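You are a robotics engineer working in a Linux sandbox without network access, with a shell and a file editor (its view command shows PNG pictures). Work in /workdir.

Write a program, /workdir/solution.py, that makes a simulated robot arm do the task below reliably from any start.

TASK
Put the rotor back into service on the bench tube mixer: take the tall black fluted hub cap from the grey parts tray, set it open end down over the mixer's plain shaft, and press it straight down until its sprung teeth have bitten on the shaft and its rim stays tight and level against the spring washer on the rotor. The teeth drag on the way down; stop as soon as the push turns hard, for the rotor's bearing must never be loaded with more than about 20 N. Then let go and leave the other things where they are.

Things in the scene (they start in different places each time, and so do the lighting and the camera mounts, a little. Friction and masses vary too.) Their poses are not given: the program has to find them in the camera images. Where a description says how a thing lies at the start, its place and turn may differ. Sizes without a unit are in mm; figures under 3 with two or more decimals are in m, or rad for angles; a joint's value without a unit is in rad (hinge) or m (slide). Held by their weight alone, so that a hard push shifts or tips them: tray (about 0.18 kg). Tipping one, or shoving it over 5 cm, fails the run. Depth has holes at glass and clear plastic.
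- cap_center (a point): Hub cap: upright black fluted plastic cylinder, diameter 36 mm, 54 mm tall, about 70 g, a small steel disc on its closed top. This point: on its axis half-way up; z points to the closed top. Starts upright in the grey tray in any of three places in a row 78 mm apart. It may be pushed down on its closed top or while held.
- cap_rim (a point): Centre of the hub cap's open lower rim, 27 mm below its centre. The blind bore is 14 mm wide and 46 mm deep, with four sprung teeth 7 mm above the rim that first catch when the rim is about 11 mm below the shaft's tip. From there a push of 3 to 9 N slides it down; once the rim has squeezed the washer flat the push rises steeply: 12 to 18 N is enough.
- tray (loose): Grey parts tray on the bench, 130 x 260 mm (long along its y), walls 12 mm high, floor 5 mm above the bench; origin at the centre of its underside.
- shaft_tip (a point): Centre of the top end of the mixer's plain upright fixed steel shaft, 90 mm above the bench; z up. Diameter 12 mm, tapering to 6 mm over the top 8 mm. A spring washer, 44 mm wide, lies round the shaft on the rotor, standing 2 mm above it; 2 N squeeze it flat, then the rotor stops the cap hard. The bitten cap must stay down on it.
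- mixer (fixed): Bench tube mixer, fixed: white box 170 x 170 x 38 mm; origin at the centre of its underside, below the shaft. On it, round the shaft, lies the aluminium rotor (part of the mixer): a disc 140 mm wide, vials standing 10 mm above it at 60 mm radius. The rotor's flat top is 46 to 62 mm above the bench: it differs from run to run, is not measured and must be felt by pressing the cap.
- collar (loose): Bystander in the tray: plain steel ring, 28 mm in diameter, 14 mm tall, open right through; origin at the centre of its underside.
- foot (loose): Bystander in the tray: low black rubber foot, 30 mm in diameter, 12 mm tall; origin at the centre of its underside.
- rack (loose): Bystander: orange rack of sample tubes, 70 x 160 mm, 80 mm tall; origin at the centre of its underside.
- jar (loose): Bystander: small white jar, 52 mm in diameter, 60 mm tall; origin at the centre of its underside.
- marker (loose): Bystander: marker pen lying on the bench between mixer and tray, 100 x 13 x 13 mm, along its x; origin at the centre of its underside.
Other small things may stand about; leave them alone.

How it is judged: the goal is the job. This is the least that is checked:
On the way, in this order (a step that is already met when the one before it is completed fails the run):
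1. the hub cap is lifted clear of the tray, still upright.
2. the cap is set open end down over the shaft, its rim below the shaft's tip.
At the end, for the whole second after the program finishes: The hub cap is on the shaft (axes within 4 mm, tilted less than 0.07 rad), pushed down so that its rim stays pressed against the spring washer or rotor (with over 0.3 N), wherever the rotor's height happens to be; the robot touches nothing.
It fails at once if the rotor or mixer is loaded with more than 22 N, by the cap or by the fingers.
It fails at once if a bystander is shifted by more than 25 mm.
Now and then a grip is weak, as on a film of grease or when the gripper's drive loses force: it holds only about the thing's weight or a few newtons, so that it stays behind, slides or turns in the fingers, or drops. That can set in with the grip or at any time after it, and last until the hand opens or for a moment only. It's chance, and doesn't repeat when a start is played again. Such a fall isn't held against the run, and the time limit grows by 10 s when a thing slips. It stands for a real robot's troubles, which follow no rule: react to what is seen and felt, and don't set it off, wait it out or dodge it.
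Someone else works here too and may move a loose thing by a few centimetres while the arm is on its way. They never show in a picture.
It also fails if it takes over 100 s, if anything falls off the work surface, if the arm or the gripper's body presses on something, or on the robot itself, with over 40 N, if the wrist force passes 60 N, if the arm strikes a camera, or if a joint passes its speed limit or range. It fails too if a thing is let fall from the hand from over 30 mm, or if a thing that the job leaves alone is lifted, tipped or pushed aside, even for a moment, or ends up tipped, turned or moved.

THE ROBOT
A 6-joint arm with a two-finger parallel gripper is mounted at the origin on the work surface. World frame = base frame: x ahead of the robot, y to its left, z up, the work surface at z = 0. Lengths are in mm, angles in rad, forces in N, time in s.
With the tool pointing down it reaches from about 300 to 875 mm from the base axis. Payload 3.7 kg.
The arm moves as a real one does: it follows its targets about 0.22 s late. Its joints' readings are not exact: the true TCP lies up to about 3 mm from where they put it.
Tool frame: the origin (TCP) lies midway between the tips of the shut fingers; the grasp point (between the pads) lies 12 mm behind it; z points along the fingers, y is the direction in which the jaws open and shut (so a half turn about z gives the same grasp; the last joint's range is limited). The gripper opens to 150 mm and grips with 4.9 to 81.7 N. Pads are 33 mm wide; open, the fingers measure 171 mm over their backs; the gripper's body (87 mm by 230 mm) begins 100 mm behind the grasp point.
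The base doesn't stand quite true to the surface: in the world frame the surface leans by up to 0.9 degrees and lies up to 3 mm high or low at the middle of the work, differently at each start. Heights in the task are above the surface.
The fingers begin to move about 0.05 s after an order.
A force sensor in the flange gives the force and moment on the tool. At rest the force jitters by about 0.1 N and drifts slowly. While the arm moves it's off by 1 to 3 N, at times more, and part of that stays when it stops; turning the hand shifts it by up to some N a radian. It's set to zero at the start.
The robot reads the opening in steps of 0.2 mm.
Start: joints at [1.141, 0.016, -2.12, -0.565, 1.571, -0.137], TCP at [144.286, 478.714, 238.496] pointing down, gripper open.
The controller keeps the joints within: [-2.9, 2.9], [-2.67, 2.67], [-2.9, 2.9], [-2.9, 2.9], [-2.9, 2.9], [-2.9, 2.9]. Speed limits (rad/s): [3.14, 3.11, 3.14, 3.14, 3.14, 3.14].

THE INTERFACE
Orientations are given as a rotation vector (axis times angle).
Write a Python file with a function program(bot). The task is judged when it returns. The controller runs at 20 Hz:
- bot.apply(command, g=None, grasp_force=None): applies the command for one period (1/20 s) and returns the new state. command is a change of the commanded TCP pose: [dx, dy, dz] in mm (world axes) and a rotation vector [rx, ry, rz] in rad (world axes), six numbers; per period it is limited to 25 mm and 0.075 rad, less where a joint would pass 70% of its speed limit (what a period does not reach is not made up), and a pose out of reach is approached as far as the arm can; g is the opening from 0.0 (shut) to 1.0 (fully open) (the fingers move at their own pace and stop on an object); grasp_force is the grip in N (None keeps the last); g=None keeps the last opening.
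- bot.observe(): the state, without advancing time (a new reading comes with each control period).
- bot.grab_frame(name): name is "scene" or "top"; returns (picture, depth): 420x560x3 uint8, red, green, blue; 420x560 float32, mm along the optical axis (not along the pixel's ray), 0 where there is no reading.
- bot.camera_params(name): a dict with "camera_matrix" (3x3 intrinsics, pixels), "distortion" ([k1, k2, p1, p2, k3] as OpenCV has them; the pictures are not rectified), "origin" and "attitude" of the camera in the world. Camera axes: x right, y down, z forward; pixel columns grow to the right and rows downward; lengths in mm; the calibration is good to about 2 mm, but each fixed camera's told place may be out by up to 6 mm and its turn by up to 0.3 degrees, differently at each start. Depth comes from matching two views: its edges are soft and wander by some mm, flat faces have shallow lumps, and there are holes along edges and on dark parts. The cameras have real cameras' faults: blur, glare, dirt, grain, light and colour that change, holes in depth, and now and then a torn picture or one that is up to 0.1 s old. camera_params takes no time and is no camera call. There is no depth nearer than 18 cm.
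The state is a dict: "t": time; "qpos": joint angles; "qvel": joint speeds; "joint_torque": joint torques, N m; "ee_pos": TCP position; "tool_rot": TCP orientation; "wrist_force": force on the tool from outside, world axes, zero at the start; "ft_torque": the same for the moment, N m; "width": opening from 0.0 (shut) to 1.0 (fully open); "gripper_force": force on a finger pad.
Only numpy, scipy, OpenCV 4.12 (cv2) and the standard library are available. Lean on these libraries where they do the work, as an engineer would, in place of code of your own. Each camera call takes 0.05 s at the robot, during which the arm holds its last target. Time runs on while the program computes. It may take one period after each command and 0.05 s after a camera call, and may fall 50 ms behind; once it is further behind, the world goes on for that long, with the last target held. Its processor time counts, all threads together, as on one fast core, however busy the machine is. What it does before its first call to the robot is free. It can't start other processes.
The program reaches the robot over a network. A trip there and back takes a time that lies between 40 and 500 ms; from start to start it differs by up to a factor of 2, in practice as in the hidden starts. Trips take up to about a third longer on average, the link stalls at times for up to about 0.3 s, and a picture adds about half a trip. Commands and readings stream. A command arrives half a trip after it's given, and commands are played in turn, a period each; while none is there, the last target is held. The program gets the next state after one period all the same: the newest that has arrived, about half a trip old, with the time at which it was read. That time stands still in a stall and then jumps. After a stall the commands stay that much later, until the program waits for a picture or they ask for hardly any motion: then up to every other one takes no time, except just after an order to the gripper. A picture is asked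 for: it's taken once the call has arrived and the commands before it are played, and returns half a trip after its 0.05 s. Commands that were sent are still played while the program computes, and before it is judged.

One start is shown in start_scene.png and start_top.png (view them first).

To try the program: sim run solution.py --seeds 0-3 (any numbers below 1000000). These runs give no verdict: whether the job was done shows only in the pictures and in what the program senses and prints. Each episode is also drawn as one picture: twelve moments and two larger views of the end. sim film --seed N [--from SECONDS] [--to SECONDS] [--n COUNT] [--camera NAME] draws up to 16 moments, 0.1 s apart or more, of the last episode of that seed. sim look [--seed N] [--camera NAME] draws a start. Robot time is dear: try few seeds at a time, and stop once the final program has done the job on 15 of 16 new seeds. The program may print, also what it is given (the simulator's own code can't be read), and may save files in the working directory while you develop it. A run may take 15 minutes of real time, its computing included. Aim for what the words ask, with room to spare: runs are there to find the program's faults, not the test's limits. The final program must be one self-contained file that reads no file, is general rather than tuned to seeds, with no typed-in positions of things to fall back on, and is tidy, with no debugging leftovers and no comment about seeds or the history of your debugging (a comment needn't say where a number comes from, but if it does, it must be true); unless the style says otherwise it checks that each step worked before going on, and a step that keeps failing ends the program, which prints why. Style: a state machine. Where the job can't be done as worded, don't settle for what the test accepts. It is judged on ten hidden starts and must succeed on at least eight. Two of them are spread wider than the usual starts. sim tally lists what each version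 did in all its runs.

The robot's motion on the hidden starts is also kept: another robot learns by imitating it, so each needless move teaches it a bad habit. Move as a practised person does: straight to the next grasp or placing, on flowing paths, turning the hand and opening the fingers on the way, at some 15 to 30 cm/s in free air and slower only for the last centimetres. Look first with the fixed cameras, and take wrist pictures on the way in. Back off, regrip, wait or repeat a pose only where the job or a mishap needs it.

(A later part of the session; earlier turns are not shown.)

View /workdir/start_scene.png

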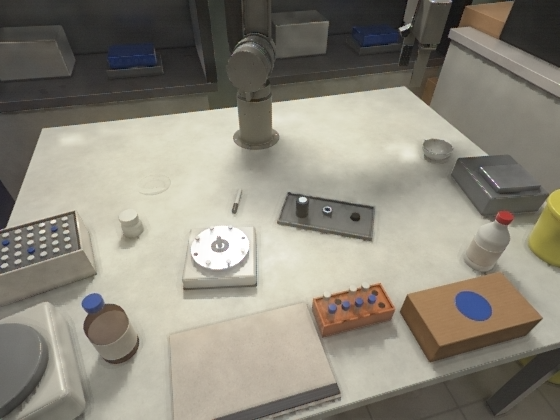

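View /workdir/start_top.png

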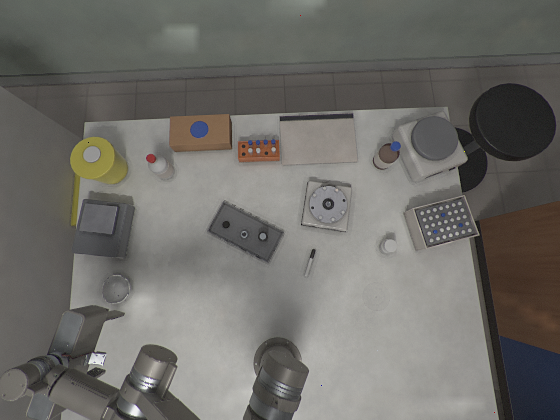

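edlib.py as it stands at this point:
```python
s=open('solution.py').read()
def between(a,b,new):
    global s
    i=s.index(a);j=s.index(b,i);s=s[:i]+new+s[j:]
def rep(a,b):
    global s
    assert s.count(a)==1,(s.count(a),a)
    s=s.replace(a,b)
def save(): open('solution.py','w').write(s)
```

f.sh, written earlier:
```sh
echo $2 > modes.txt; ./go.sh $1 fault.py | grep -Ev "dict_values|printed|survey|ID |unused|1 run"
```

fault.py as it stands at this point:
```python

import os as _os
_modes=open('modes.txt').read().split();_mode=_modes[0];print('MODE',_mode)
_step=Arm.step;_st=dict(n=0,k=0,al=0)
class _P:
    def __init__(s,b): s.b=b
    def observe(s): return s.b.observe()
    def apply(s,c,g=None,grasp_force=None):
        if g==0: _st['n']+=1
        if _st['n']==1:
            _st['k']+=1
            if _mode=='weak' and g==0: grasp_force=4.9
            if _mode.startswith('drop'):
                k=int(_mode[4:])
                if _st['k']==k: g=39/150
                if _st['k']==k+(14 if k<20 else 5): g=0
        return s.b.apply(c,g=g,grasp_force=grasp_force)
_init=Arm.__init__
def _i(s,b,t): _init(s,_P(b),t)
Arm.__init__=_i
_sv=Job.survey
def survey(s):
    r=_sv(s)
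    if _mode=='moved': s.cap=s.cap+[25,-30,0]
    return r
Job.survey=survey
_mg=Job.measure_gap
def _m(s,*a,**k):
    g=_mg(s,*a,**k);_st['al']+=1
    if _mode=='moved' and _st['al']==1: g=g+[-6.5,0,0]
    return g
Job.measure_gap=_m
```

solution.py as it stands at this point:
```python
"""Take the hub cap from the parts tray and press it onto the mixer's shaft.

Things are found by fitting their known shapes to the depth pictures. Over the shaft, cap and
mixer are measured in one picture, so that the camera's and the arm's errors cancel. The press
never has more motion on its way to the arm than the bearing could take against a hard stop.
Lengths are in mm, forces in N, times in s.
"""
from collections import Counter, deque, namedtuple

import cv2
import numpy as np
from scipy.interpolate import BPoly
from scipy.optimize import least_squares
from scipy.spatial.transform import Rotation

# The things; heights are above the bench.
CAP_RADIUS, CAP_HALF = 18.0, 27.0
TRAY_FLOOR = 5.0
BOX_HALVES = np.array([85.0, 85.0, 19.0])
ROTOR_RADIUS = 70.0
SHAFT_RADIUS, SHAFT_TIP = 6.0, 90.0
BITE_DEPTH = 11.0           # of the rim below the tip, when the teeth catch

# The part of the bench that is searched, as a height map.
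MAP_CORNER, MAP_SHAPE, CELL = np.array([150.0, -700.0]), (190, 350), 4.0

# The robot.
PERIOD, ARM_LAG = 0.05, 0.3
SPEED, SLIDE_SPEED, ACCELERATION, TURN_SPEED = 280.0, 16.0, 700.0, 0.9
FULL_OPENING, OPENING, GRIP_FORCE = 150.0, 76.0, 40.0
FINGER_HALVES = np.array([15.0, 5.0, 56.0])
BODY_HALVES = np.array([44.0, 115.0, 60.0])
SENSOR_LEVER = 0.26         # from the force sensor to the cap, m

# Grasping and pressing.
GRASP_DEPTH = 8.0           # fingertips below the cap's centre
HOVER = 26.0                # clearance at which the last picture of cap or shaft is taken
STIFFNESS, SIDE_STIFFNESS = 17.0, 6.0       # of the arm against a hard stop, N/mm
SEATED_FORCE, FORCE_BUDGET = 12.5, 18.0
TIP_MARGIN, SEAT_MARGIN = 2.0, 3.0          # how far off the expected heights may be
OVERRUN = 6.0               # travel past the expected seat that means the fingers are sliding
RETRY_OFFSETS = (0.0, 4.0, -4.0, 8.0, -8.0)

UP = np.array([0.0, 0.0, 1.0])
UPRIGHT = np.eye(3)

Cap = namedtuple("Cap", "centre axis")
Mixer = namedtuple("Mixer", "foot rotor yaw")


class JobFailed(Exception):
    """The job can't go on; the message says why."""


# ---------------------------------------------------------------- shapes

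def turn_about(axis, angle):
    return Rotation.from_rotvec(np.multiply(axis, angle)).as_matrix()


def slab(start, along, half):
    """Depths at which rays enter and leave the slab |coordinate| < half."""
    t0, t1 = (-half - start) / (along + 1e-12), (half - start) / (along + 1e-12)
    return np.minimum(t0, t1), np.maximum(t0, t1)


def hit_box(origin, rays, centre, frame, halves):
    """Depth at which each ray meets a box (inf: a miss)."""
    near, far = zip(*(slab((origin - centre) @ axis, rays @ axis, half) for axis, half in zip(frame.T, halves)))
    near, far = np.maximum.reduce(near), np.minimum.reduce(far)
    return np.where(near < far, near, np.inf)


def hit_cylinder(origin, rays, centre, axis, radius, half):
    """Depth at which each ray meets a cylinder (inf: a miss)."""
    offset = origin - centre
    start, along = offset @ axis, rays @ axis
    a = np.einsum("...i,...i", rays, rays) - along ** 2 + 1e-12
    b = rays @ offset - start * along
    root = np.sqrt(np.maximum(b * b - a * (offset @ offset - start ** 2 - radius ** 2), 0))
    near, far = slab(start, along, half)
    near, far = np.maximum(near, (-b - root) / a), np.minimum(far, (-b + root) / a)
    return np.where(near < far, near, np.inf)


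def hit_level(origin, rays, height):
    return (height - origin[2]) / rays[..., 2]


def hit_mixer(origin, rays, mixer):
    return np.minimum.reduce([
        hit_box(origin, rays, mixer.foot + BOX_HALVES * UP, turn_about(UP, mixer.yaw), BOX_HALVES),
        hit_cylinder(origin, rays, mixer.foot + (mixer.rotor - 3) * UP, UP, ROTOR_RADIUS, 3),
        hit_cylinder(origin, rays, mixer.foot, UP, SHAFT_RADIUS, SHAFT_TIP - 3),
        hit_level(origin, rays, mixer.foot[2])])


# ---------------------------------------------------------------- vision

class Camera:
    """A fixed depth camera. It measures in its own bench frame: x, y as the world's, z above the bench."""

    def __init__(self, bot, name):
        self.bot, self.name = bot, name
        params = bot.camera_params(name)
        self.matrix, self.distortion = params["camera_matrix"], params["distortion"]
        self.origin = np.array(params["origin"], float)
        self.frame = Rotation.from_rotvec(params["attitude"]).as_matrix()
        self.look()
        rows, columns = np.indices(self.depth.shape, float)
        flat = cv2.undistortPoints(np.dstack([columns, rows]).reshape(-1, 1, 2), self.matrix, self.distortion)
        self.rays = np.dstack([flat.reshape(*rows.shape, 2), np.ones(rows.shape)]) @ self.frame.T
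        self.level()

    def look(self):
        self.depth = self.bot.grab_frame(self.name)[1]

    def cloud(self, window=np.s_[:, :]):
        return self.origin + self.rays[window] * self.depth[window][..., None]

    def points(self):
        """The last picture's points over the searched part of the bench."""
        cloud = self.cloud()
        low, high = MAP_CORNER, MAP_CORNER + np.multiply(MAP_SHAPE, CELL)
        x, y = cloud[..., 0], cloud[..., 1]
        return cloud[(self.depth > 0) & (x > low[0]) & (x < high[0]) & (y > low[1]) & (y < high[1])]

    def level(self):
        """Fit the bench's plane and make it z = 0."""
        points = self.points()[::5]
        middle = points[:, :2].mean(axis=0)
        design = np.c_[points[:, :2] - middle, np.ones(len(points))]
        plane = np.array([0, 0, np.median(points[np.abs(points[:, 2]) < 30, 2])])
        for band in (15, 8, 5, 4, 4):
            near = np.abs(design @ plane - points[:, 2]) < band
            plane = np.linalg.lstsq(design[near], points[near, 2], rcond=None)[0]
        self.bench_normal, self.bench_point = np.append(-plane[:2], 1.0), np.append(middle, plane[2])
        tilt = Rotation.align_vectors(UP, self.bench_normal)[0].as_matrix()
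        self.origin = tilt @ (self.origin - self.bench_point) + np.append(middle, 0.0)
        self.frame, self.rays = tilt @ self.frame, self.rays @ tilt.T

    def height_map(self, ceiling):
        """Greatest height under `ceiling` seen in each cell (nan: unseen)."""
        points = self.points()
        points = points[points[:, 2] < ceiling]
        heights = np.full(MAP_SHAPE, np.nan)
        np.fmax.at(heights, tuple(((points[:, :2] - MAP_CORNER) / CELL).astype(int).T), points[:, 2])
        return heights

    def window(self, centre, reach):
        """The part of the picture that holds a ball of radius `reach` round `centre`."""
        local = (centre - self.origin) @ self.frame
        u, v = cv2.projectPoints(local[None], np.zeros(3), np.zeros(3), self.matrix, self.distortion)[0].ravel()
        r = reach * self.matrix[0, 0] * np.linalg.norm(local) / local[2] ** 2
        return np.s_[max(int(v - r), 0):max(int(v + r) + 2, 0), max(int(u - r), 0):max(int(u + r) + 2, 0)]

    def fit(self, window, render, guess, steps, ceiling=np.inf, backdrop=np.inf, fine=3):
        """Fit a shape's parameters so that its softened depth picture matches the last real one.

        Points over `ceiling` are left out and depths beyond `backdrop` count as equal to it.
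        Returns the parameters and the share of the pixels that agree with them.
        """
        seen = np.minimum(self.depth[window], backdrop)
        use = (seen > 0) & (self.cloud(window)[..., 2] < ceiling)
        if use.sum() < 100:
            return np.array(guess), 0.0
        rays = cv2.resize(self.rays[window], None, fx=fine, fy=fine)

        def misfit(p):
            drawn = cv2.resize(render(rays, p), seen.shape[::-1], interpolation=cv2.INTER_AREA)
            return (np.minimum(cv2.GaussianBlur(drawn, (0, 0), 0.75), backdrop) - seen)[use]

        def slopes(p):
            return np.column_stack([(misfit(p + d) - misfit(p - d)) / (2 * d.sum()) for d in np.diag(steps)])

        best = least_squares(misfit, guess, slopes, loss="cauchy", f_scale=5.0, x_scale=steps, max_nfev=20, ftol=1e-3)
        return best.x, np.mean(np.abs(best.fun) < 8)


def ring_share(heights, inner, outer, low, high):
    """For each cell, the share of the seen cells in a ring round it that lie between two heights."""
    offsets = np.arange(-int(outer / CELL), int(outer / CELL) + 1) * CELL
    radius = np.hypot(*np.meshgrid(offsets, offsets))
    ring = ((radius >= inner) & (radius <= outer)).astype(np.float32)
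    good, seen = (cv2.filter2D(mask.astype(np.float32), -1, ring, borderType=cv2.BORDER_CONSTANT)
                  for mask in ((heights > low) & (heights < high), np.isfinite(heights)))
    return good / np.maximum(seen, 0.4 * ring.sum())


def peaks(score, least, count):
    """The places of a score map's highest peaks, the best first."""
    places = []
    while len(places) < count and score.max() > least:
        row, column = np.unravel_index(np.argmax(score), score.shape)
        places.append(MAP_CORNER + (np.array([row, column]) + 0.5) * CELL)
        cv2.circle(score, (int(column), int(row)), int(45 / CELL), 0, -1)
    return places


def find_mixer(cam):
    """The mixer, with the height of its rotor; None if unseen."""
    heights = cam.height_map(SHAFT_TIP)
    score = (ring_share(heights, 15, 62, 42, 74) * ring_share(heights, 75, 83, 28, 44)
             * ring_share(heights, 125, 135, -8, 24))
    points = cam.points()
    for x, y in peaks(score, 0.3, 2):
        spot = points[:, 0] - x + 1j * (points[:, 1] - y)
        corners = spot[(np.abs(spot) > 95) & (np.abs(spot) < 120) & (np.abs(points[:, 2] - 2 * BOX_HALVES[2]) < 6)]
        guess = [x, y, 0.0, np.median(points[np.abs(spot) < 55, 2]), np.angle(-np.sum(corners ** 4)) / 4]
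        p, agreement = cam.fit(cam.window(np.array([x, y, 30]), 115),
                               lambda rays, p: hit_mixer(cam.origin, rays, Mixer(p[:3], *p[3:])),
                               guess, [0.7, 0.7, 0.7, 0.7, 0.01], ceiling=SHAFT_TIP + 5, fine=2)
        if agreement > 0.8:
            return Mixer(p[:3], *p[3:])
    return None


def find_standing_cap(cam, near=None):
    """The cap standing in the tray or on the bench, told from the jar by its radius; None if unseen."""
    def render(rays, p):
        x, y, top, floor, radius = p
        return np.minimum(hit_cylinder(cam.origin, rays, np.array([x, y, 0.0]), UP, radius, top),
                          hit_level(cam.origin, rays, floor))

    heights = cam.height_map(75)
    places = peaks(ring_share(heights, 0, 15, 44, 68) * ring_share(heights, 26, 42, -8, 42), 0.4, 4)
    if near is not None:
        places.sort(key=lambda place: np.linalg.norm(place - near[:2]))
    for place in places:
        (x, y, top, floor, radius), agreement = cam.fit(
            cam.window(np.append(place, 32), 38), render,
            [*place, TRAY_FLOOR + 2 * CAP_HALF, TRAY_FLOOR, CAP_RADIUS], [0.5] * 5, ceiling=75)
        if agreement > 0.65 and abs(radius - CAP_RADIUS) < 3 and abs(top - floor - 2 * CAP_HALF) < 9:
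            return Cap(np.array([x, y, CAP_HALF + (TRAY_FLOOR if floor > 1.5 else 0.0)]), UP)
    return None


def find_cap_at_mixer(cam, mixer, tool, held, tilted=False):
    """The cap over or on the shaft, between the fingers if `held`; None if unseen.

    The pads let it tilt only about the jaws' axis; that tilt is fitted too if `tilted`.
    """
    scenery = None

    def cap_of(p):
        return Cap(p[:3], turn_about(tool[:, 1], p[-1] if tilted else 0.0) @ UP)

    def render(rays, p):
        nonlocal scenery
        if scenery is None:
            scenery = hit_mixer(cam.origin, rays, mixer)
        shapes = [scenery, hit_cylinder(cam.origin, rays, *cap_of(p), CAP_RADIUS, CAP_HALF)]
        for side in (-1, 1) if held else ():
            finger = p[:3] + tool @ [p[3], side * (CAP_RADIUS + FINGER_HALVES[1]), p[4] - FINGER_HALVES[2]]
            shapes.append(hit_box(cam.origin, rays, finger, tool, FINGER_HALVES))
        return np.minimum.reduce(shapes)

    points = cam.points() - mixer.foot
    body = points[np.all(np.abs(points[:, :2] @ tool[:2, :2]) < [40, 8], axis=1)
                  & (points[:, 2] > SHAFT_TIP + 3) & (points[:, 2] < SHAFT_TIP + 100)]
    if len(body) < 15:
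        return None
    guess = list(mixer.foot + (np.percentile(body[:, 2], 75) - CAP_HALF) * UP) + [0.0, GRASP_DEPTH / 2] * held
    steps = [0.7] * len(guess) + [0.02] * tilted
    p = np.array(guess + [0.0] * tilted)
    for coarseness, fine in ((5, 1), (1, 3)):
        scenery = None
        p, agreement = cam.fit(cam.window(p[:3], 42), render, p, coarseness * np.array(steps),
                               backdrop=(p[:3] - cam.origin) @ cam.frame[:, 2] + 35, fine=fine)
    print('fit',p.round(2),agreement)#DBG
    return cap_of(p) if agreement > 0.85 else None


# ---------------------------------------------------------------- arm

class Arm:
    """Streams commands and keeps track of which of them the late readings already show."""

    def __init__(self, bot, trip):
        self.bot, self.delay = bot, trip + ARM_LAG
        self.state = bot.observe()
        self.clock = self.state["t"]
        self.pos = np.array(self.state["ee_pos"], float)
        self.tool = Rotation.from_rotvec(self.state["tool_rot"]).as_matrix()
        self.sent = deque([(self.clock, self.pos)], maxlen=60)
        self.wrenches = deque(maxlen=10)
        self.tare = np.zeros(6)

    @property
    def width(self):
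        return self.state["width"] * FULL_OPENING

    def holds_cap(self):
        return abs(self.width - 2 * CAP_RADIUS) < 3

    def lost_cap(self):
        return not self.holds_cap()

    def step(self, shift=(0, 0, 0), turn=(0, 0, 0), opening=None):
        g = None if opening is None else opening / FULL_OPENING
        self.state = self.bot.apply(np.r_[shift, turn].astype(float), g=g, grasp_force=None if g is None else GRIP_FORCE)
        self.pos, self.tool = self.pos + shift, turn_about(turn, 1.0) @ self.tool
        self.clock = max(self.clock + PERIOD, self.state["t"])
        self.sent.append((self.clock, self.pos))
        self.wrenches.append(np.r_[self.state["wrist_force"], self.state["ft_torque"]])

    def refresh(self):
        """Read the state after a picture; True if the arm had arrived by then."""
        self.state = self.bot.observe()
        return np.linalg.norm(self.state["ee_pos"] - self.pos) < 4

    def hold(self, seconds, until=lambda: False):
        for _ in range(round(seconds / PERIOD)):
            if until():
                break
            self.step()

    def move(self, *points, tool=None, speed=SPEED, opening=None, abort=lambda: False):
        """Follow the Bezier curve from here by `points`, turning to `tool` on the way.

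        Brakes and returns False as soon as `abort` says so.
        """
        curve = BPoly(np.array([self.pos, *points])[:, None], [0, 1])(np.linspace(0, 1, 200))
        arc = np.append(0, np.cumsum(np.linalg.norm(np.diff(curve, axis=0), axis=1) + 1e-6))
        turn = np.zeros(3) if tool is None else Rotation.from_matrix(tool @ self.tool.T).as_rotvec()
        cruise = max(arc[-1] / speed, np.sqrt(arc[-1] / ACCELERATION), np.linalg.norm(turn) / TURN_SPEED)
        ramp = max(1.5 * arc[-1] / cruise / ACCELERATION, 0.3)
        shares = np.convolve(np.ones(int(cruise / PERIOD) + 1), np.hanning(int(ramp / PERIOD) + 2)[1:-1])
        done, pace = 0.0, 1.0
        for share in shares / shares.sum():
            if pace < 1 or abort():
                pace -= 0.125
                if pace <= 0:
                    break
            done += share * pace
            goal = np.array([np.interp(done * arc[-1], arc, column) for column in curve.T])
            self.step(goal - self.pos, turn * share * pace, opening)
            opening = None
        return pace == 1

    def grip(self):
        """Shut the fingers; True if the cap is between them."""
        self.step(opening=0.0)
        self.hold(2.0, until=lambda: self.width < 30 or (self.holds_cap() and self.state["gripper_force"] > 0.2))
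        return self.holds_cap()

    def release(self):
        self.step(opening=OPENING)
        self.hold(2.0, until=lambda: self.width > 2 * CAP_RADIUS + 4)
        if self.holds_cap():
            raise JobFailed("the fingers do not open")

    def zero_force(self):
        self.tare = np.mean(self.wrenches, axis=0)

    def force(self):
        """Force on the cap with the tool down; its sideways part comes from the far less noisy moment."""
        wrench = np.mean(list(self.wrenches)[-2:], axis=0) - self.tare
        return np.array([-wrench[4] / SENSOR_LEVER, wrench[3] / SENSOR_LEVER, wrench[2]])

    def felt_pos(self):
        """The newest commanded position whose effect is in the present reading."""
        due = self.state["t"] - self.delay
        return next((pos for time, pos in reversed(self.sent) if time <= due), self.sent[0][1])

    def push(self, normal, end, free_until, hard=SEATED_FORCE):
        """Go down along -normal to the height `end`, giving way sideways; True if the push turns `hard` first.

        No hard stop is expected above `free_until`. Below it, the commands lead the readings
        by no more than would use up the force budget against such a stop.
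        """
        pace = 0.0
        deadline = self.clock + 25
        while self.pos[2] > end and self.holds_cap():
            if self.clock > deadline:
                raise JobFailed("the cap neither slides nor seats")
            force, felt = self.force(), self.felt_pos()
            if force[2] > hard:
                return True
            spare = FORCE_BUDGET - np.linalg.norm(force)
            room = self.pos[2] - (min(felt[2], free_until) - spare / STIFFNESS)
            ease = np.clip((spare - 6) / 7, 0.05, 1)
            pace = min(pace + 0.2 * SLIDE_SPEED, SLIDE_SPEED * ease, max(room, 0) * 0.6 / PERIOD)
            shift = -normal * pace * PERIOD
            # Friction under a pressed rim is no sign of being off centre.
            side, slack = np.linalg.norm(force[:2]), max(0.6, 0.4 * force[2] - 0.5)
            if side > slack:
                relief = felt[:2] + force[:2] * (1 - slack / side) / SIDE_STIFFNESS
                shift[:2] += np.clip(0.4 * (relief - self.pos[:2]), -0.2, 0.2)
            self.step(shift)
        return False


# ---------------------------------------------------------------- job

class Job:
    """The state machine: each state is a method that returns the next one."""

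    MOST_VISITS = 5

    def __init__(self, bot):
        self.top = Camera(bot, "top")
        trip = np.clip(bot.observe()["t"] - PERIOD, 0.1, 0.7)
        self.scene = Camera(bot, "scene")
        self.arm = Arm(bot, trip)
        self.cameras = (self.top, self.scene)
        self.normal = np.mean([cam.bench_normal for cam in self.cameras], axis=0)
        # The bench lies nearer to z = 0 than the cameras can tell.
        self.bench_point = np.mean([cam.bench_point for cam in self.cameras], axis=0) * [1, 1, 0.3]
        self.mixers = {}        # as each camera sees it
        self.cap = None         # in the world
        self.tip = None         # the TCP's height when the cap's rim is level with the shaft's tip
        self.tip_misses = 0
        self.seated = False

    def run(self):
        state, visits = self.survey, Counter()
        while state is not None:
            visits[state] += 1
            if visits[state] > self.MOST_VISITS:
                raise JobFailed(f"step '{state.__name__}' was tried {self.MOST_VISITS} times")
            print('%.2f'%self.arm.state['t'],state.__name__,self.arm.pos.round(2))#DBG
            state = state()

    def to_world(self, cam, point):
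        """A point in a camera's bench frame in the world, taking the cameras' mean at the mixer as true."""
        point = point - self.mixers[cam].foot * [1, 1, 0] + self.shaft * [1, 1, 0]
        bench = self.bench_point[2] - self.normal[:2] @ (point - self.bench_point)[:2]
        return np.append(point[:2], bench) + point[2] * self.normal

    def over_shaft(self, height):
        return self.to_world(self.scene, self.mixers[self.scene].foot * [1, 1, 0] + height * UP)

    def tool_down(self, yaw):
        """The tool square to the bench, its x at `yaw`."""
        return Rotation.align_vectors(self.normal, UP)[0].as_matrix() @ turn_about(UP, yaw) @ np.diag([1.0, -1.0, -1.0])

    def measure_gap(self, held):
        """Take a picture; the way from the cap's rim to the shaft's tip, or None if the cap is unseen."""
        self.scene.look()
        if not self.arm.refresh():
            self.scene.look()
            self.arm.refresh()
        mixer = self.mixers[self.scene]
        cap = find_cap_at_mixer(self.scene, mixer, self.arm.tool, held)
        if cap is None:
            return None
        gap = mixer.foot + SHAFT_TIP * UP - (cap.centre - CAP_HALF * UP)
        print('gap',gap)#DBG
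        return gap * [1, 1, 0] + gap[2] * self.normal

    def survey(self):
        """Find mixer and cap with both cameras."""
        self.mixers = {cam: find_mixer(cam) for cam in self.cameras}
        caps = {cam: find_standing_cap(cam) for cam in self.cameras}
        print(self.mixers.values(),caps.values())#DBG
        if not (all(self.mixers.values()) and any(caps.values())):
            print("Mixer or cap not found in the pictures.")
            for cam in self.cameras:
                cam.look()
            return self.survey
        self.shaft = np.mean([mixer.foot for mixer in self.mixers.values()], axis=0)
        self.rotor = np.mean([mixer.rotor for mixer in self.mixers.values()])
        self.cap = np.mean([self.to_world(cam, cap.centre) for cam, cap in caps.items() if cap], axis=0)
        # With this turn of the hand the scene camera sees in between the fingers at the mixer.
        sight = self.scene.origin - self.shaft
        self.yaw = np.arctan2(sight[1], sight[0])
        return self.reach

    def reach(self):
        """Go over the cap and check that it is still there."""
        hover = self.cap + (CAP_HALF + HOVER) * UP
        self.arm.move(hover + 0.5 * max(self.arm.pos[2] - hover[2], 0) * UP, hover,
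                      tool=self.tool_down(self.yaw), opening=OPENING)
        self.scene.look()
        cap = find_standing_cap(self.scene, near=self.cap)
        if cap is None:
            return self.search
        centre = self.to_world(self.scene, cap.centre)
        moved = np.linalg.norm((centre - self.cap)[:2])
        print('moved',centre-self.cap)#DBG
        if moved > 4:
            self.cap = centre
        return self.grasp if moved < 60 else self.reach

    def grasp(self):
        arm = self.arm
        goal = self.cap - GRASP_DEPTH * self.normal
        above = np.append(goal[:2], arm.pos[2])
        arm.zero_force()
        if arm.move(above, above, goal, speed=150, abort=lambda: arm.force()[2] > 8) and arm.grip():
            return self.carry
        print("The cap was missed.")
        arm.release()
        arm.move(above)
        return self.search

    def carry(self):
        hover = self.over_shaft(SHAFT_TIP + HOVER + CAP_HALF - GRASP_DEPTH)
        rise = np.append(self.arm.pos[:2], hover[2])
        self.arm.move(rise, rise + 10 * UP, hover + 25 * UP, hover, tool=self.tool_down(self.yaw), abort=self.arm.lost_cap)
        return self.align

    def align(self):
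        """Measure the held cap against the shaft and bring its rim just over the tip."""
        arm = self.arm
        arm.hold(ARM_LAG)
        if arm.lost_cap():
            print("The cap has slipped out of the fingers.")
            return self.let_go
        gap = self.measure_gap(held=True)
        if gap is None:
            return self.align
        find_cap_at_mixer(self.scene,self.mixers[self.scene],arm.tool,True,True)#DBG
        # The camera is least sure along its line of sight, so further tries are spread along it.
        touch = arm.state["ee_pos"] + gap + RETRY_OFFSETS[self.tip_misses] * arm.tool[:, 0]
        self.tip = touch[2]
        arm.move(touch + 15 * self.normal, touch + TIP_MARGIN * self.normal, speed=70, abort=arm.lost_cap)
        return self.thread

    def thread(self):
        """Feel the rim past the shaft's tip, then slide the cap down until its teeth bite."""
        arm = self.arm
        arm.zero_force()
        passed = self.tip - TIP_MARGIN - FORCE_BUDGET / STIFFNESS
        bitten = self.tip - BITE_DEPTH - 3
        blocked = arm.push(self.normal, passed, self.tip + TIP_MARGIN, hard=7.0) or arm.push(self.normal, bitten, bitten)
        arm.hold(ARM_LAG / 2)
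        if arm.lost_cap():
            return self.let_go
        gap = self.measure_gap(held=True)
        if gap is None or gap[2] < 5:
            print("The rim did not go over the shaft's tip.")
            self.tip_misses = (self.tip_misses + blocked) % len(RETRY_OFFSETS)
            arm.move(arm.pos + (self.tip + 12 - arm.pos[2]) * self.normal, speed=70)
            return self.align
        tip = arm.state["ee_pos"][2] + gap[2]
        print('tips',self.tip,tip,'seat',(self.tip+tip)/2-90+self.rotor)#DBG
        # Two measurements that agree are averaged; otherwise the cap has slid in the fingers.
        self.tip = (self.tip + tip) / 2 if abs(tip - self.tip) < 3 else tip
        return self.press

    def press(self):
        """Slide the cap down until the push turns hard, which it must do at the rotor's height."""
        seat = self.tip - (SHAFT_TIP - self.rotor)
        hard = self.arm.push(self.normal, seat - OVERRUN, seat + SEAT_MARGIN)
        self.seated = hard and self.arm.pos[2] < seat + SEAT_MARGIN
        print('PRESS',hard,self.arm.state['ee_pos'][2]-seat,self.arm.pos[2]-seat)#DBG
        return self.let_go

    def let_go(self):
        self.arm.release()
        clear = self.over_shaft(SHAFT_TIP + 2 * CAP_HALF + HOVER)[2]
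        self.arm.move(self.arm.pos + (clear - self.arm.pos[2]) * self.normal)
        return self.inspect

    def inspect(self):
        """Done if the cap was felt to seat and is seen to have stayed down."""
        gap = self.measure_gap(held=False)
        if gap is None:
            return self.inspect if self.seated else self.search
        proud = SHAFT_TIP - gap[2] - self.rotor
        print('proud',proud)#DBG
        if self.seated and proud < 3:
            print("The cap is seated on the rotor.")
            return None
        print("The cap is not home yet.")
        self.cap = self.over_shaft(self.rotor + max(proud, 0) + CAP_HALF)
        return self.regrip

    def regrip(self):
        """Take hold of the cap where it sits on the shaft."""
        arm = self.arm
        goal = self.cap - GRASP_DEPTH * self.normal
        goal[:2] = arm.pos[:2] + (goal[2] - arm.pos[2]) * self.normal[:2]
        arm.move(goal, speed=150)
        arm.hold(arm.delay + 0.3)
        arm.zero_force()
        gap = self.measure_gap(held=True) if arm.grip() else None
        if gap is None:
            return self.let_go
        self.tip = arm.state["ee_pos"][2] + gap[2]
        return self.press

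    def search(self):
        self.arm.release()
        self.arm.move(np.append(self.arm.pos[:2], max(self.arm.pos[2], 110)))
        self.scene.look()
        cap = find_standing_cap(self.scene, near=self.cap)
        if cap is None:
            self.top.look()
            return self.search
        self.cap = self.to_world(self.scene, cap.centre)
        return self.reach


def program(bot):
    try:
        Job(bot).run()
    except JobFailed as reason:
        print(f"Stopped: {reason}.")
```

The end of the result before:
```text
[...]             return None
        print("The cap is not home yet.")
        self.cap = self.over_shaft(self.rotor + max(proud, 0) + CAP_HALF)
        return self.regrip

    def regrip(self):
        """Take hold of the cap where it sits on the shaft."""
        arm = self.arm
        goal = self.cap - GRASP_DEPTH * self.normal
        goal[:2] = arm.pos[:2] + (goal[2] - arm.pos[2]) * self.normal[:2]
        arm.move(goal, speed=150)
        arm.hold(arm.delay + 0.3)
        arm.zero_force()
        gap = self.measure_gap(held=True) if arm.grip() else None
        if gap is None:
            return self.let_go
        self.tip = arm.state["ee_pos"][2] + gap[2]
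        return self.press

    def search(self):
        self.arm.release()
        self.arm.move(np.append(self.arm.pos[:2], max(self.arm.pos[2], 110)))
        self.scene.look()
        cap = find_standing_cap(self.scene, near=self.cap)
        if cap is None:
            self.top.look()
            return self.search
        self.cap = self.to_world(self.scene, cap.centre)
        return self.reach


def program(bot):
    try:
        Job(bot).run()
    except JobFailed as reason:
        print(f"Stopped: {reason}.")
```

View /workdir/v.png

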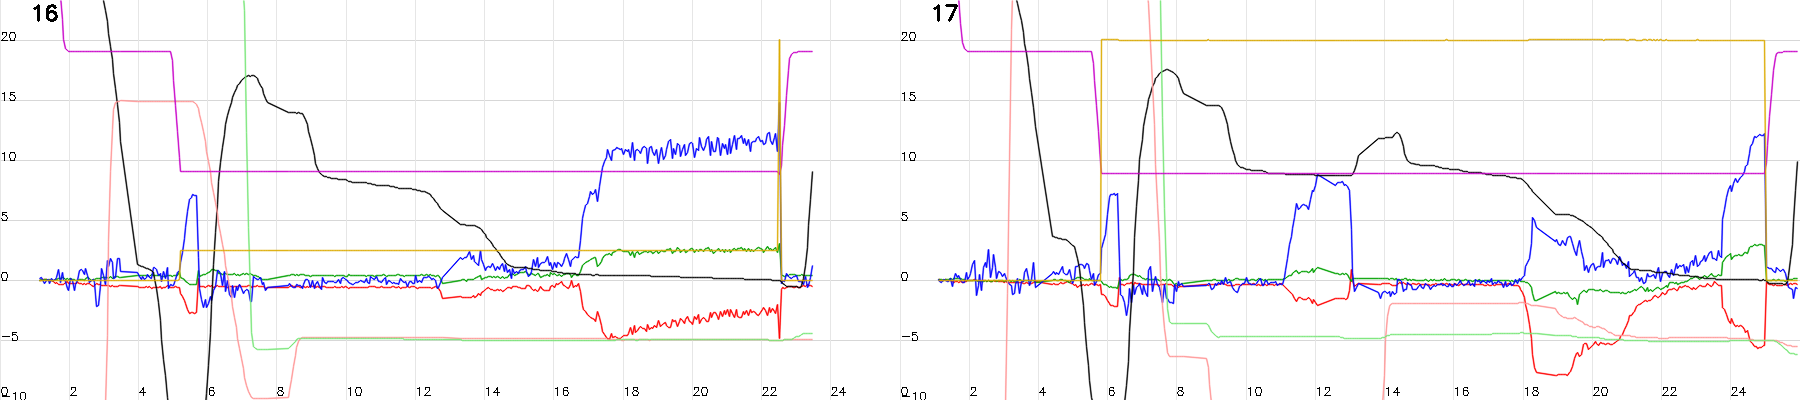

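```bash
cd /workdir; cp solution.py v2_backup.py; cat > ed2.py <<'E'
from edlib import *
between('def find_cap_at_mixer','# ---------------------------------------------------------------- arm','''def find_lying_cap(cam, ignore):
    """The cap on its side, its axis pointing either way; None if unseen. `ignore` rules out places."""
    def cap_of(p):
        return Cap(p[:3], np.array([np.cos(p[3]), np.sin(p[3]), 0.0]))

    def render(rays, p):
        return np.minimum(hit_cylinder(cam.origin, rays, *cap_of(p), CAP_RADIUS, CAP_HALF),
                          hit_level(cam.origin, rays, p[4]))

    heights, points = cam.height_map(75), cam.points()
    for place in peaks(ring_share(heights, 0, 13, 24, 46) * ring_share(heights, 36, 48, -8, 22), 0.4, 6):
        back = points[(np.linalg.norm(points[:, :2] - place, axis=1) < 38) & (np.abs(points[:, 2] - 35) < 11), :2]
        if ignore(place) or len(back) < 20:
            continue
        along = np.linalg.eigh(np.cov(back.T))[1][:, 1]
        guess = np.array([*back.mean(axis=0), CAP_RADIUS, np.arctan2(along[1], along[0]), 0.0])
        p, agreement = cam.fit(cam.window(guess[:3], 38), render, guess, [1, 1, 1, 0.05, 1], ceiling=75)
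        print('lying',cam.name,p,agreement)#DBG
        if agreement > 0.7:
            return cap_of(p)
    return None


def hollowness(cam, cap):
    """How far the camera sees into the end that the cap's axis points to; None if that end is hidden."""
    end = cap.centre + CAP_HALF * cap.axis
    if (cam.origin - end) @ cap.axis < 0.45 * np.linalg.norm(cam.origin - end):
        return None
    window = cam.window(end, CAP_RADIUS)
    rays, seen = cam.rays[window], cam.depth[window]
    face = (end - cam.origin) @ cap.axis / (rays @ cap.axis)
    middle = (np.linalg.norm(cam.origin + rays * face[..., None] - end, axis=2) < 6) & (seen > face - 15)
    print('hollow',cam.name,cap.axis,(seen-face)[middle])#DBG
    return np.median((seen - face)[middle]) if middle.sum() > 3 else None


def find_cap_at_mixer(cam, mixer, tool, held):
    """The cap over or on the shaft; None if unseen. If `held`, it may tilt about the jaws' axis."""
    scenery = None

    def cap_of(p):
        return Cap(p[:3], turn_about(tool[:, 1], p[5]) @ UP if held else UP)

    def render(rays, p):
        nonlocal scenery
        if scenery is None:
            scenery = hit_mixer(cam.origin, rays, mixer)
        shapes = [scenery, hit_cylinder(cam.origin, rays, *cap_of(p), CAP_RADIUS, CAP_HALF)]
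        for side in (-1, 1) if held else ():
            finger = p[:3] + tool @ [p[3], side * (CAP_RADIUS + FINGER_HALVES[1]), p[4] - FINGER_HALVES[2]]
            shapes.append(hit_box(cam.origin, rays, finger, tool, FINGER_HALVES))
        return np.minimum.reduce(shapes)

    points = cam.points() - mixer.foot
    body = points[np.all(np.abs(points[:, :2] @ tool[:2, :2]) < [40, 8], axis=1)
                  & (points[:, 2] > SHAFT_TIP + 3) & (points[:, 2] < SHAFT_TIP + (100 if held else 60))]
    if len(body) < 15:
        return None
    p, steps = mixer.foot + (np.percentile(body[:, 2], 75) - CAP_HALF) * UP, np.full(3, 0.7)
    if held:
        p, steps = np.r_[p, 0.0, GRASP_DEPTH / 2, 0.0], np.r_[steps, 0.7, 0.7, 0.02]
    for coarseness, fine in ((5, 1), (1, 3)):
        scenery = None
        p, agreement = cam.fit(cam.window(p[:3], 42), render, p, coarseness * steps,
                               backdrop=(p[:3] - cam.origin) @ cam.frame[:, 2] + 35, fine=fine)
    print('fit',p.round(2),agreement,np.mean(cam.depth[cam.window(p[:3], 14)] > 0))#DBG
    return cap_of(p) if agreement > 0.82 and np.mean(cam.depth[cam.window(p[:3], 14)] > 0) > 0.5 else None


''')
between('    def force(self','    def felt_pos','''    def force(self):
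        """Force on the cap; its sideways part comes from the moment, which is far less noisy."""
        _, _, up, about_x, about_y, _ = np.mean(list(self.wrenches)[-2:], axis=0) - self.tare
        x, y, z = SENSOR_LEVER * self.tool[:, 2]
        return np.array([(x * up + about_y) / z, (y * up - about_x) / z, up])

''')
rep('''        deadline = self.clock + 25
        while self.pos[2] > end and self.holds_cap():
            if self.clock > deadline:
                raise JobFailed("the cap neither slides nor seats")
''','''        deadline, held = self.clock + 20, self.holds_cap()
        while self.pos[2] > end and self.clock < deadline and not (held and self.lost_cap()):
''')
between('    def release(self','    def zero_force','''    def release(self, opening=OPENING):
        self.step(opening=opening)
        self.hold(2.0, until=self.lost_cap)
        if self.holds_cap():
            raise JobFailed("the fingers do not open")

''')
rep('UPRIGHT = np.eye(3)\n','')
rep('(0.0, 4.0, -4.0, 8.0, -8.0)','(0.0, 0.0, 4.0, -4.0)      # along the scene camera\'s line of sight, where it is least sure')
rep('OVERRUN = 6.0 ','TOP_MARGIN = 7.0\nOVERRUN = 6.0 ')
rep('FULL_OPENING, OPENING, GRIP_FORCE = 150.0, 76.0, 40.0','FULL_OPENING, OPENING, NARROW_OPENING, GRIP_FORCE = 150.0, 76.0, 58.0, 40.0')
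rep('SENSOR_LEVER = 0.26','WRIST_BEHIND, WRIST_REACH = 350.0, (280.0, 860.0)     # from the TCP; from the base axis\nSENSOR_LEVER = 0.26')
between('class Job:','def program','''class Job:
    """The state machine: each state is a method that returns the next one.

    survey -> reach -> grasp -> carry -> align -> thread -> press -> withdraw -> inspect;
    search, push_on_top, pick_up_fallen and set_down are for mishaps.
    """

    MOST_VISITS = 6

    def __init__(self, bot):
        self.top = Camera(bot, "top")
        trip = np.clip(bot.observe()["t"] - PERIOD, 0.1, 0.7)
        self.scene = Camera(bot, "scene")
        self.arm = Arm(bot, trip)
        self.cameras = (self.scene, self.top)
        self.normal = np.mean([cam.bench_normal for cam in self.cameras], axis=0)
        # The bench lies nearer to z = 0 than the cameras can tell.
        self.bench_point = np.mean([cam.bench_point for cam in self.cameras], axis=0) * [1, 1, 0.3]
        self.mixers = {}        # as each camera sees it
        self.shaft = None       # the cameras' mean of its foot
        self.rotor = None       # the cameras' mean of its height
        self.yaw = None         # of the hand at the mixer
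        self.obstacles = None   # points on everything but bench and cap
        self.home = None        # the cap's centre when it stands in its place in the tray
        self.cap = None         # where it was last seen or put
        self.held = None        # the cap in the tool frame, when it has to be set down
        self.tips = []          # measured heights of the TCP with the cap's rim level with the shaft's tip
        self.tip_misses = 0
        self.searched = False
        self.seated = False

    def run(self):
        state, visits = self.survey, Counter()
        while state is not None:
            visits[state] += 1
            if visits[state] > self.MOST_VISITS:
                raise JobFailed(f"step '{state.__name__}' was tried {self.MOST_VISITS} times")
            print('%.2f'%self.arm.state['t'],state.__name__,self.arm.pos.round(2))#DBG
            state = state()

    # ---- geometry and measuring

    def to_world(self, cam, points):
        """From a camera's bench frame to the world, taking the cameras' mean at the mixer as true."""
        flat = (points - self.mixers[cam].foot + self.shaft) * [1, 1, 0]
        bench = (self.bench_point - flat) @ self.normal
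        return flat + np.multiply.outer(bench, UP) + points[..., 2:] * self.normal

    def over_shaft(self, height):
        return self.to_world(self.scene, self.mixers[self.scene].foot * [1, 1, 0] + height * UP)

    def at_height(self, z):
        """The point at world height z straight over or under the hand."""
        return self.arm.pos + (z - self.arm.pos[2]) * self.normal

    def tool_down(self, yaw):
        """The tool square to the bench, its x at `yaw`."""
        return turn_onto(UP, self.normal) @ turn_about(UP, yaw) @ np.diag([1.0, -1.0, -1.0])

    def freest(self, poses, opening):
        """The first of the (position, tool) poses that is in reach and clear of things, or else the freest."""
        def hindrance(pose):
            position, tool = pose
            wrist = (position - WRIST_BEHIND * tool[:, 2])[:2]
            facing = np.cross(UP, tool[:, 1])[:2] @ wrist / np.linalg.norm(wrist)
            if not WRIST_REACH[0] < np.linalg.norm(wrist) < WRIST_REACH[1] or facing < -0.6:
                return np.inf
            local = (self.obstacles - position) @ tool
            local[:, 1] = np.abs(local[:, 1])
            finger = np.abs(local - [0, opening / 2 + FINGER_HALVES[1], -FINGER_HALVES[2]]) < FINGER_HALVES + [6, 6, 0]
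            body = np.abs(local + (2 * FINGER_HALVES + BODY_HALVES) * UP) < BODY_HALVES + 15
            return max(np.sum(finger.all(axis=1) | body.all(axis=1)) - 5, 0)

        costs = []
        for pose in poses:
            costs.append(hindrance(pose))
            if costs[-1] == 0:
                break
        print('costs',costs)#DBG
        if min(costs) > 150:
            raise JobFailed("there is no room for the hand at the cap")
        return poses[np.argmin(costs)]

    def look_at_mixer(self, held):
        """Take a picture: the way from the upright cap's rim to the shaft's tip, and the cap's axis, or Nones."""
        self.scene.look()
        if not self.arm.refresh() and held:
            self.scene.look()
            self.arm.refresh()
        mixer = self.mixers[self.scene]
        cap = find_cap_at_mixer(self.scene, mixer, self.arm.tool, held)
        if cap is None:
            print("The cap is not seen at the shaft.")
            return None, None
        gap = mixer.foot + (SHAFT_TIP + CAP_HALF) * UP - cap.centre
        print('gap',gap)#DBG
        return gap * [1, 1, 0] + gap[2] * self.normal, cap.axis

    # ---- the job

    def survey(self):
        """Find mixer and cap with both cameras."""
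        self.mixers = {cam: self.mixers.get(cam) or find_mixer(cam) for cam in self.cameras}
        caps = {cam: find_standing_cap(cam) for cam in self.cameras}
        print(self.mixers.values(),caps.values())#DBG
        centres = [cap.centre for cap in caps.values() if cap]
        if not (all(self.mixers.values()) and centres and np.linalg.norm(centres[0] - centres[-1]) < 80):
            print("Mixer and cap are not both found in the pictures.")
            for cam in self.cameras:
                cam.look()
            return self.survey
        self.shaft = np.mean([mixer.foot for mixer in self.mixers.values()], axis=0)
        self.rotor = np.mean([mixer.rotor for mixer in self.mixers.values()])
        self.home = np.mean([self.to_world(cam, cap.centre) for cam, cap in caps.items() if cap], axis=0)
        self.cap = Cap(self.home, UP)
        points = self.top.points()
        points = self.to_world(self.top, points[(points[:, 2] > 9) & (points[:, 2] < 220)])
        self.obstacles = points[np.linalg.norm((points - self.home)[:, :2], axis=1) > 2 * CAP_RADIUS]
        # With this turn of the hand the scene camera sees in between the fingers at the mixer.
        sight = self.scene.origin - self.shaft
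        self.yaw = np.arctan2(sight[1], sight[0])
        return self.reach

    def reach(self):
        """Go over the cap and check that it is still there."""
        goal, tool = self.freest([(self.cap.centre - GRASP_DEPTH * UP, self.tool_down(self.yaw + turn))
                                  for turn in TURNS[:11]], OPENING)
        hover = goal + (GRASP_DEPTH + CAP_HALF + HOVER) * UP
        self.arm.move(hover + 0.7 * max(self.arm.pos[2] - hover[2], 0) * UP, hover, tool=tool, opening=OPENING)
        self.scene.look()
        cap = find_standing_cap(self.scene, near=self.cap.centre)
        if cap is None:
            return self.grasp if self.searched else self.search
        centre = self.to_world(self.scene, cap.centre)
        moved = np.linalg.norm((centre - self.cap.centre)[:2])
        print('moved',centre-self.cap.centre)#DBG
        if moved > 4:
            self.cap = Cap(centre, UP)
            self.home = self.home if self.searched else centre
        return self.grasp if moved < 60 else self.reach

    def grasp(self):
        goal = self.cap.centre - GRASP_DEPTH * self.normal
        above = np.append(goal[:2], self.arm.pos[2])
        return self.carry if self.arm.take(above, goal, OPENING) else self.search

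    def carry(self):
        hover = self.over_shaft(SHAFT_TIP + HOVER + CAP_HALF - GRASP_DEPTH)
        rise = self.at_height(hover[2])
        self.arm.move(rise, rise + 10 * UP, hover + 25 * UP, hover, tool=self.tool_down(self.yaw), abort=self.arm.lost_cap)
        return self.align

    def align(self):
        """Measure the held cap against the shaft and bring its rim just over the tip."""
        arm = self.arm
        arm.hold(ARM_LAG)
        if arm.lost_cap():
            print("The cap has slipped out of the fingers.")
            return self.withdraw if np.linalg.norm((arm.pos - self.shaft)[:2]) < ROTOR_RADIUS else self.search
        gap, axis = self.look_at_mixer(held=True)
        if gap is None or arm.lost_cap():
            return self.align
        if axis[2] < np.cos(MOST_TILT):
            print("The cap has turned in the fingers.")
            centre = self.over_shaft(SHAFT_TIP + CAP_HALF) - gap
            self.held = Cap((centre - arm.pos) @ arm.tool, axis @ arm.tool)
            return self.set_down
        touch = arm.state["ee_pos"] + gap + RETRY_OFFSETS[self.tip_misses % len(RETRY_OFFSETS)] * arm.tool[:, 0]
        self.tips = [touch[2]]
        if gap[2] < 0:
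            arm.move(touch - 0.6 * gap[2] * self.normal, touch + TIP_MARGIN * self.normal, speed=70, abort=arm.lost_cap)
        return self.thread

    def thread(self):
        """Feel the rim past the shaft's tip, slide the cap down until its teeth bite, and check that it is on."""
        arm, tip = self.arm, self.tips[0]
        passed, bitten = tip - TIP_MARGIN - FORCE_BUDGET / STIFFNESS, tip - BITE_DEPTH - 3
        arm.zero_force()
        blocked = arm.holds_cap() and arm.push(self.normal, passed, tip + TIP_MARGIN, hard=7.0)
        if arm.holds_cap() and not blocked:
            blocked = arm.push(self.normal, bitten, bitten)
            arm.hold(ARM_LAG / 2)
        if arm.lost_cap():
            return self.withdraw
        gap, _ = self.look_at_mixer(held=True)
        if gap is None:
            gap, _ = self.look_at_mixer(held=True)
        if gap is None and not blocked:
            return self.withdraw
        if gap is None or gap[2] < 5:
            print("The rim did not go over the shaft's tip.")
            self.tip_misses += 1
            arm.move(self.at_height(tip + 12), speed=70)
            return self.align
        self.tips.append(arm.state["ee_pos"][2] + gap[2])
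        print('tips',np.array(self.tips))#DBG
        return self.press

    def press(self):
        """Slide the cap down until the push turns hard."""
        seats = np.array(self.tips) - (SHAFT_TIP - self.rotor)
        # Measurements that agree are averaged; otherwise the cap has slid in the fingers and either may hold.
        if np.ptp(seats) < 3:
            seats[:] = seats.mean()
        self.seated = self.arm.push(self.normal, seats.min() - OVERRUN, seats.max() + SEAT_MARGIN)
        print('PRESS',self.seated,self.arm.state['ee_pos'][2]-seats,self.arm.pos[2]-seats)#DBG
        return self.withdraw

    def withdraw(self):
        if self.arm.holds_cap():
            self.arm.release()
        self.arm.move(self.at_height(self.over_shaft(SHAFT_TIP + 2 * CAP_HALF + HOVER)[2]))
        return self.inspect

    def inspect(self):
        """Done if the push turned hard and the cap is seen to have stayed down on the rotor."""
        gap, _ = self.look_at_mixer(held=False)
        if gap is None:
            gap, _ = self.look_at_mixer(held=False)
        if gap is None or np.linalg.norm(gap[:2]) > 10:
            return self.inspect if self.seated else self.search
        proud = SHAFT_TIP - gap[2] - self.rotor
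        print('proud',proud)#DBG
        if self.seated and proud < 2:
            print("The cap is seated on the rotor.")
            return None
        print("The cap is on the shaft but not home.")
        self.cap = Cap(self.over_shaft(self.rotor + max(proud, 0) + CAP_HALF), UP)
        return self.push_on_top

    # ---- mishaps

    def push_on_top(self):
        """Press the cap home with the shut fingertips, which needs no grip."""
        arm = self.arm
        arm.move(self.cap.centre + (CAP_HALF + TOP_MARGIN) * self.normal, speed=100, opening=0.0)
        arm.hold(arm.delay)
        arm.zero_force()
        seat = self.over_shaft(self.rotor + 2 * CAP_HALF)[2]
        self.seated = arm.push(self.normal, seat - TOP_MARGIN - 3, seat + TOP_MARGIN)
        print('TOP',self.seated,self.arm.state['ee_pos'][2]-seat)#DBG
        return self.withdraw

    def search(self):
        """Find the cap again after it was missed, dropped or set down."""
        self.searched = True
        self.arm.move(self.at_height(max(self.arm.pos[2], 130)), tool=self.tool_down(self.yaw), opening=OPENING)

        def was_taken(place):
            near = np.linalg.norm(self.obstacles[:, :2] - place, axis=1) < 15
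            return np.sum(self.obstacles[near, 2] > 28) > 10

        for cam in self.cameras:
            cam.look()
            cap = find_standing_cap(cam, near=self.cap.centre) or find_lying_cap(cam, was_taken)
            if cap is not None:
                break
        else:
            print("The cap is not seen on the bench.")
            aside = self.home if np.linalg.norm((self.arm.pos - self.home)[:2]) > 150 else self.shaft
            self.arm.move(np.append(aside[:2], 220))
            return self.search
        axis = cap.axis if cap.axis @ self.cap.axis > -0.5 else -cap.axis
        for end in (cap.axis, -cap.axis):
            hollow = hollowness(cam, Cap(cap.centre, end))
            if hollow is not None:
                axis = -end if hollow > BORE_SIGN else end
        self.cap = Cap(self.to_world(cam, cap.centre), axis)
        print(self.cap)#DBG
        return self.reach if axis[2] > 0.5 else self.pick_up_fallen

    def pick_up_fallen(self):
        """Take a cap that is not upright with the hand leaning, so that it can be given a quarter turn."""
        arm, (centre, axis) = self.arm, self.cap
        if axis[2] < -0.5:
            goal, yaws = centre, self.yaw + TURNS
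        else:
            goal, yaws = centre - 10 * axis + 3 * UP, [np.arctan2(axis[1], axis[0])]
        tools = [self.tool_down(yaw) @ turn_about([0, 1, 0], -lean) @ turn_about(UP, flip)
                 for lean in np.radians([45, 35, 55]) for yaw in yaws
                 for flip in ((0, np.pi) if np.cos(yaw - self.yaw) > 0 else (np.pi, 0))]
        goal, tool = self.freest([(goal, tool) for tool in tools], NARROW_OPENING)
        above = goal + 70 * UP
        arm.move(np.append(goal[:2], arm.pos[2] + 30), above, tool=tool, opening=NARROW_OPENING)
        if not arm.take(above, goal, NARROW_OPENING):
            return self.search
        # The direction that is to point up: an upside-down cap is first laid on its side.
        rising = -tool[:, 2] * [1, 1, 0] if axis[2] < -0.5 else axis
        self.held = Cap((centre - goal) @ tool, rising @ tool)
        return self.set_down

    def set_down(self):
        """Put the cap into its place in the tray, the held direction up, to take it afresh."""
        arm = self.arm
        level = turn_onto(arm.tool @ self.held.axis, self.normal) @ arm.tool
        centre = self.home - (CAP_HALF - CAP_RADIUS) * UP if self.cap.axis[2] < -0.5 else self.home
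        tools = [turn_about(UP, turn) @ level for turn in TURNS]
        goal, tool = self.freest([(centre - tool @ self.held.centre, tool) for tool in tools], NARROW_OPENING)
        self.cap = Cap(centre, tool @ arm.tool.T @ self.cap.axis)
        arm.move(self.at_height(max(arm.pos[2], 100)), abort=arm.lost_cap)
        arm.move(arm.pos + 50 * UP, goal + 130 * UP, goal + 60 * UP, tool=tool, abort=arm.lost_cap)
        if arm.lost_cap():
            return self.search
        arm.move(goal + TOP_MARGIN * UP, speed=100)
        arm.hold(arm.delay)
        arm.zero_force()
        arm.push(self.normal, goal[2] - TOP_MARGIN, goal[2] + TOP_MARGIN - 1, hard=3.0)
        arm.release(NARROW_OPENING)
        arm.move(arm.pos - 50 * tool[:, 2], arm.pos - 50 * tool[:, 2] + 60 * UP)
        return self.search


''')
rep('''    def grip(self):
        """Shut the fingers; True if the cap is between them."""
        self.step(opening=0.0)
        self.hold(2.0, until=lambda: self.width < 30 or (self.holds_cap() and self.state["gripper_force"] > 0.2))
        return self.holds_cap()
''','''    def take(self, above, goal, opening):
        """Come down by `above` to `goal` and shut the fingers; if that misses the cap, back off and return False."""
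        self.zero_force()
        if self.move(above, above, goal, speed=150, abort=lambda: self.force()[2] > 10):
            self.step(opening=0.0)
            self.hold(2.0, until=lambda: self.width < 30 or (self.holds_cap() and self.state["gripper_force"] > 0.2))
            if self.holds_cap():
                return True
        print("The fingers missed the cap.")
        self.step(opening=opening)
        self.hold(ARM_LAG)
        self.move(above)
        return False
''')
rep('def slab(','''def turn_onto(start, end):
    """The least turn that takes one direction to another."""
    return Rotation.align_vectors(end, start)[0].as_matrix()


def slab(''')
rep('\nUP = np','''MOST_TILT = 0.17            # of the cap in the fingers, rad
BORE_SIGN = 8.0             # an end of the cap that looks hollower than this is the open one
TURNS = np.array(sorted(np.arange(-10, 11) * 0.3, key=abs))     # of the hand, to get clear of things

UP = np''')
save()
E
python3 ed2.py; python3 - <<'E'
s=open('fault.py').read()
s=s.replace("            if _mode.startswith('drop'):","""            if _mode=='slide' and _st.get('p')==1: g=37.5/150;_st['p']=2
            if _mode=='fall' and _st['al']==1 and not _st.get('p') and abs(c[2])<.1 and _st.get('mv'): g=37.5/150;_st['p']=2
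            if _st['al']==1 and c[2]<-1:_st['mv']=1
            if _mode.startswith('drop'):""")
s+='''_pr=Job.press
def press(s):
    _st.setdefault('p',1);return _pr(s)
Job.press=press
'''
s=s.replace("s.cap=s.cap+[25,-30,0]","s.cap=Cap(s.cap.centre+[25,-30,0],UP)").replace("g=g+[-6.5,0,0]","g=(g[0]+[-6.5,0,0],g[1])")
open('fault.py','w').write(s)
E
bash f.sh 16 slide;  bash f.sh 19 drop34
```

```text
MODE slide
MODE drop34
Traceback (most recent call last):
  File "/workdir/lint.py", line 2, in <module>
    f=sys.argv[1];S=importlib.import_module(f[:-3]);src=open(f).read();bad=0
                    ~~~~~~~~~~~~~~~~~~~~~~~^^^^^^^^
  File "/workdir/trial.py", line 791, in <module>
    _mg=Job.measure_gap
        ^^^^^^^^^^^^^^^
AttributeError: type object 'Job' has no attribute 'measure_gap'
Traceback (most recent call last):
  File "/workdir/lint.py", line 2, in <module>
    f=sys.argv[1];S=importlib.import_module(f[:-3]);src=open(f).read();bad=0
                    ~~~~~~~~~~~~~~~~~~~~~~~^^^^^^^^
  File "/workdir/trial.py", line 791, in <module>
    _mg=Job.measure_gap
        ^^^^^^^^^^^^^^^
AttributeError: type object 'Job' has no attribute 'measure_gap'
```

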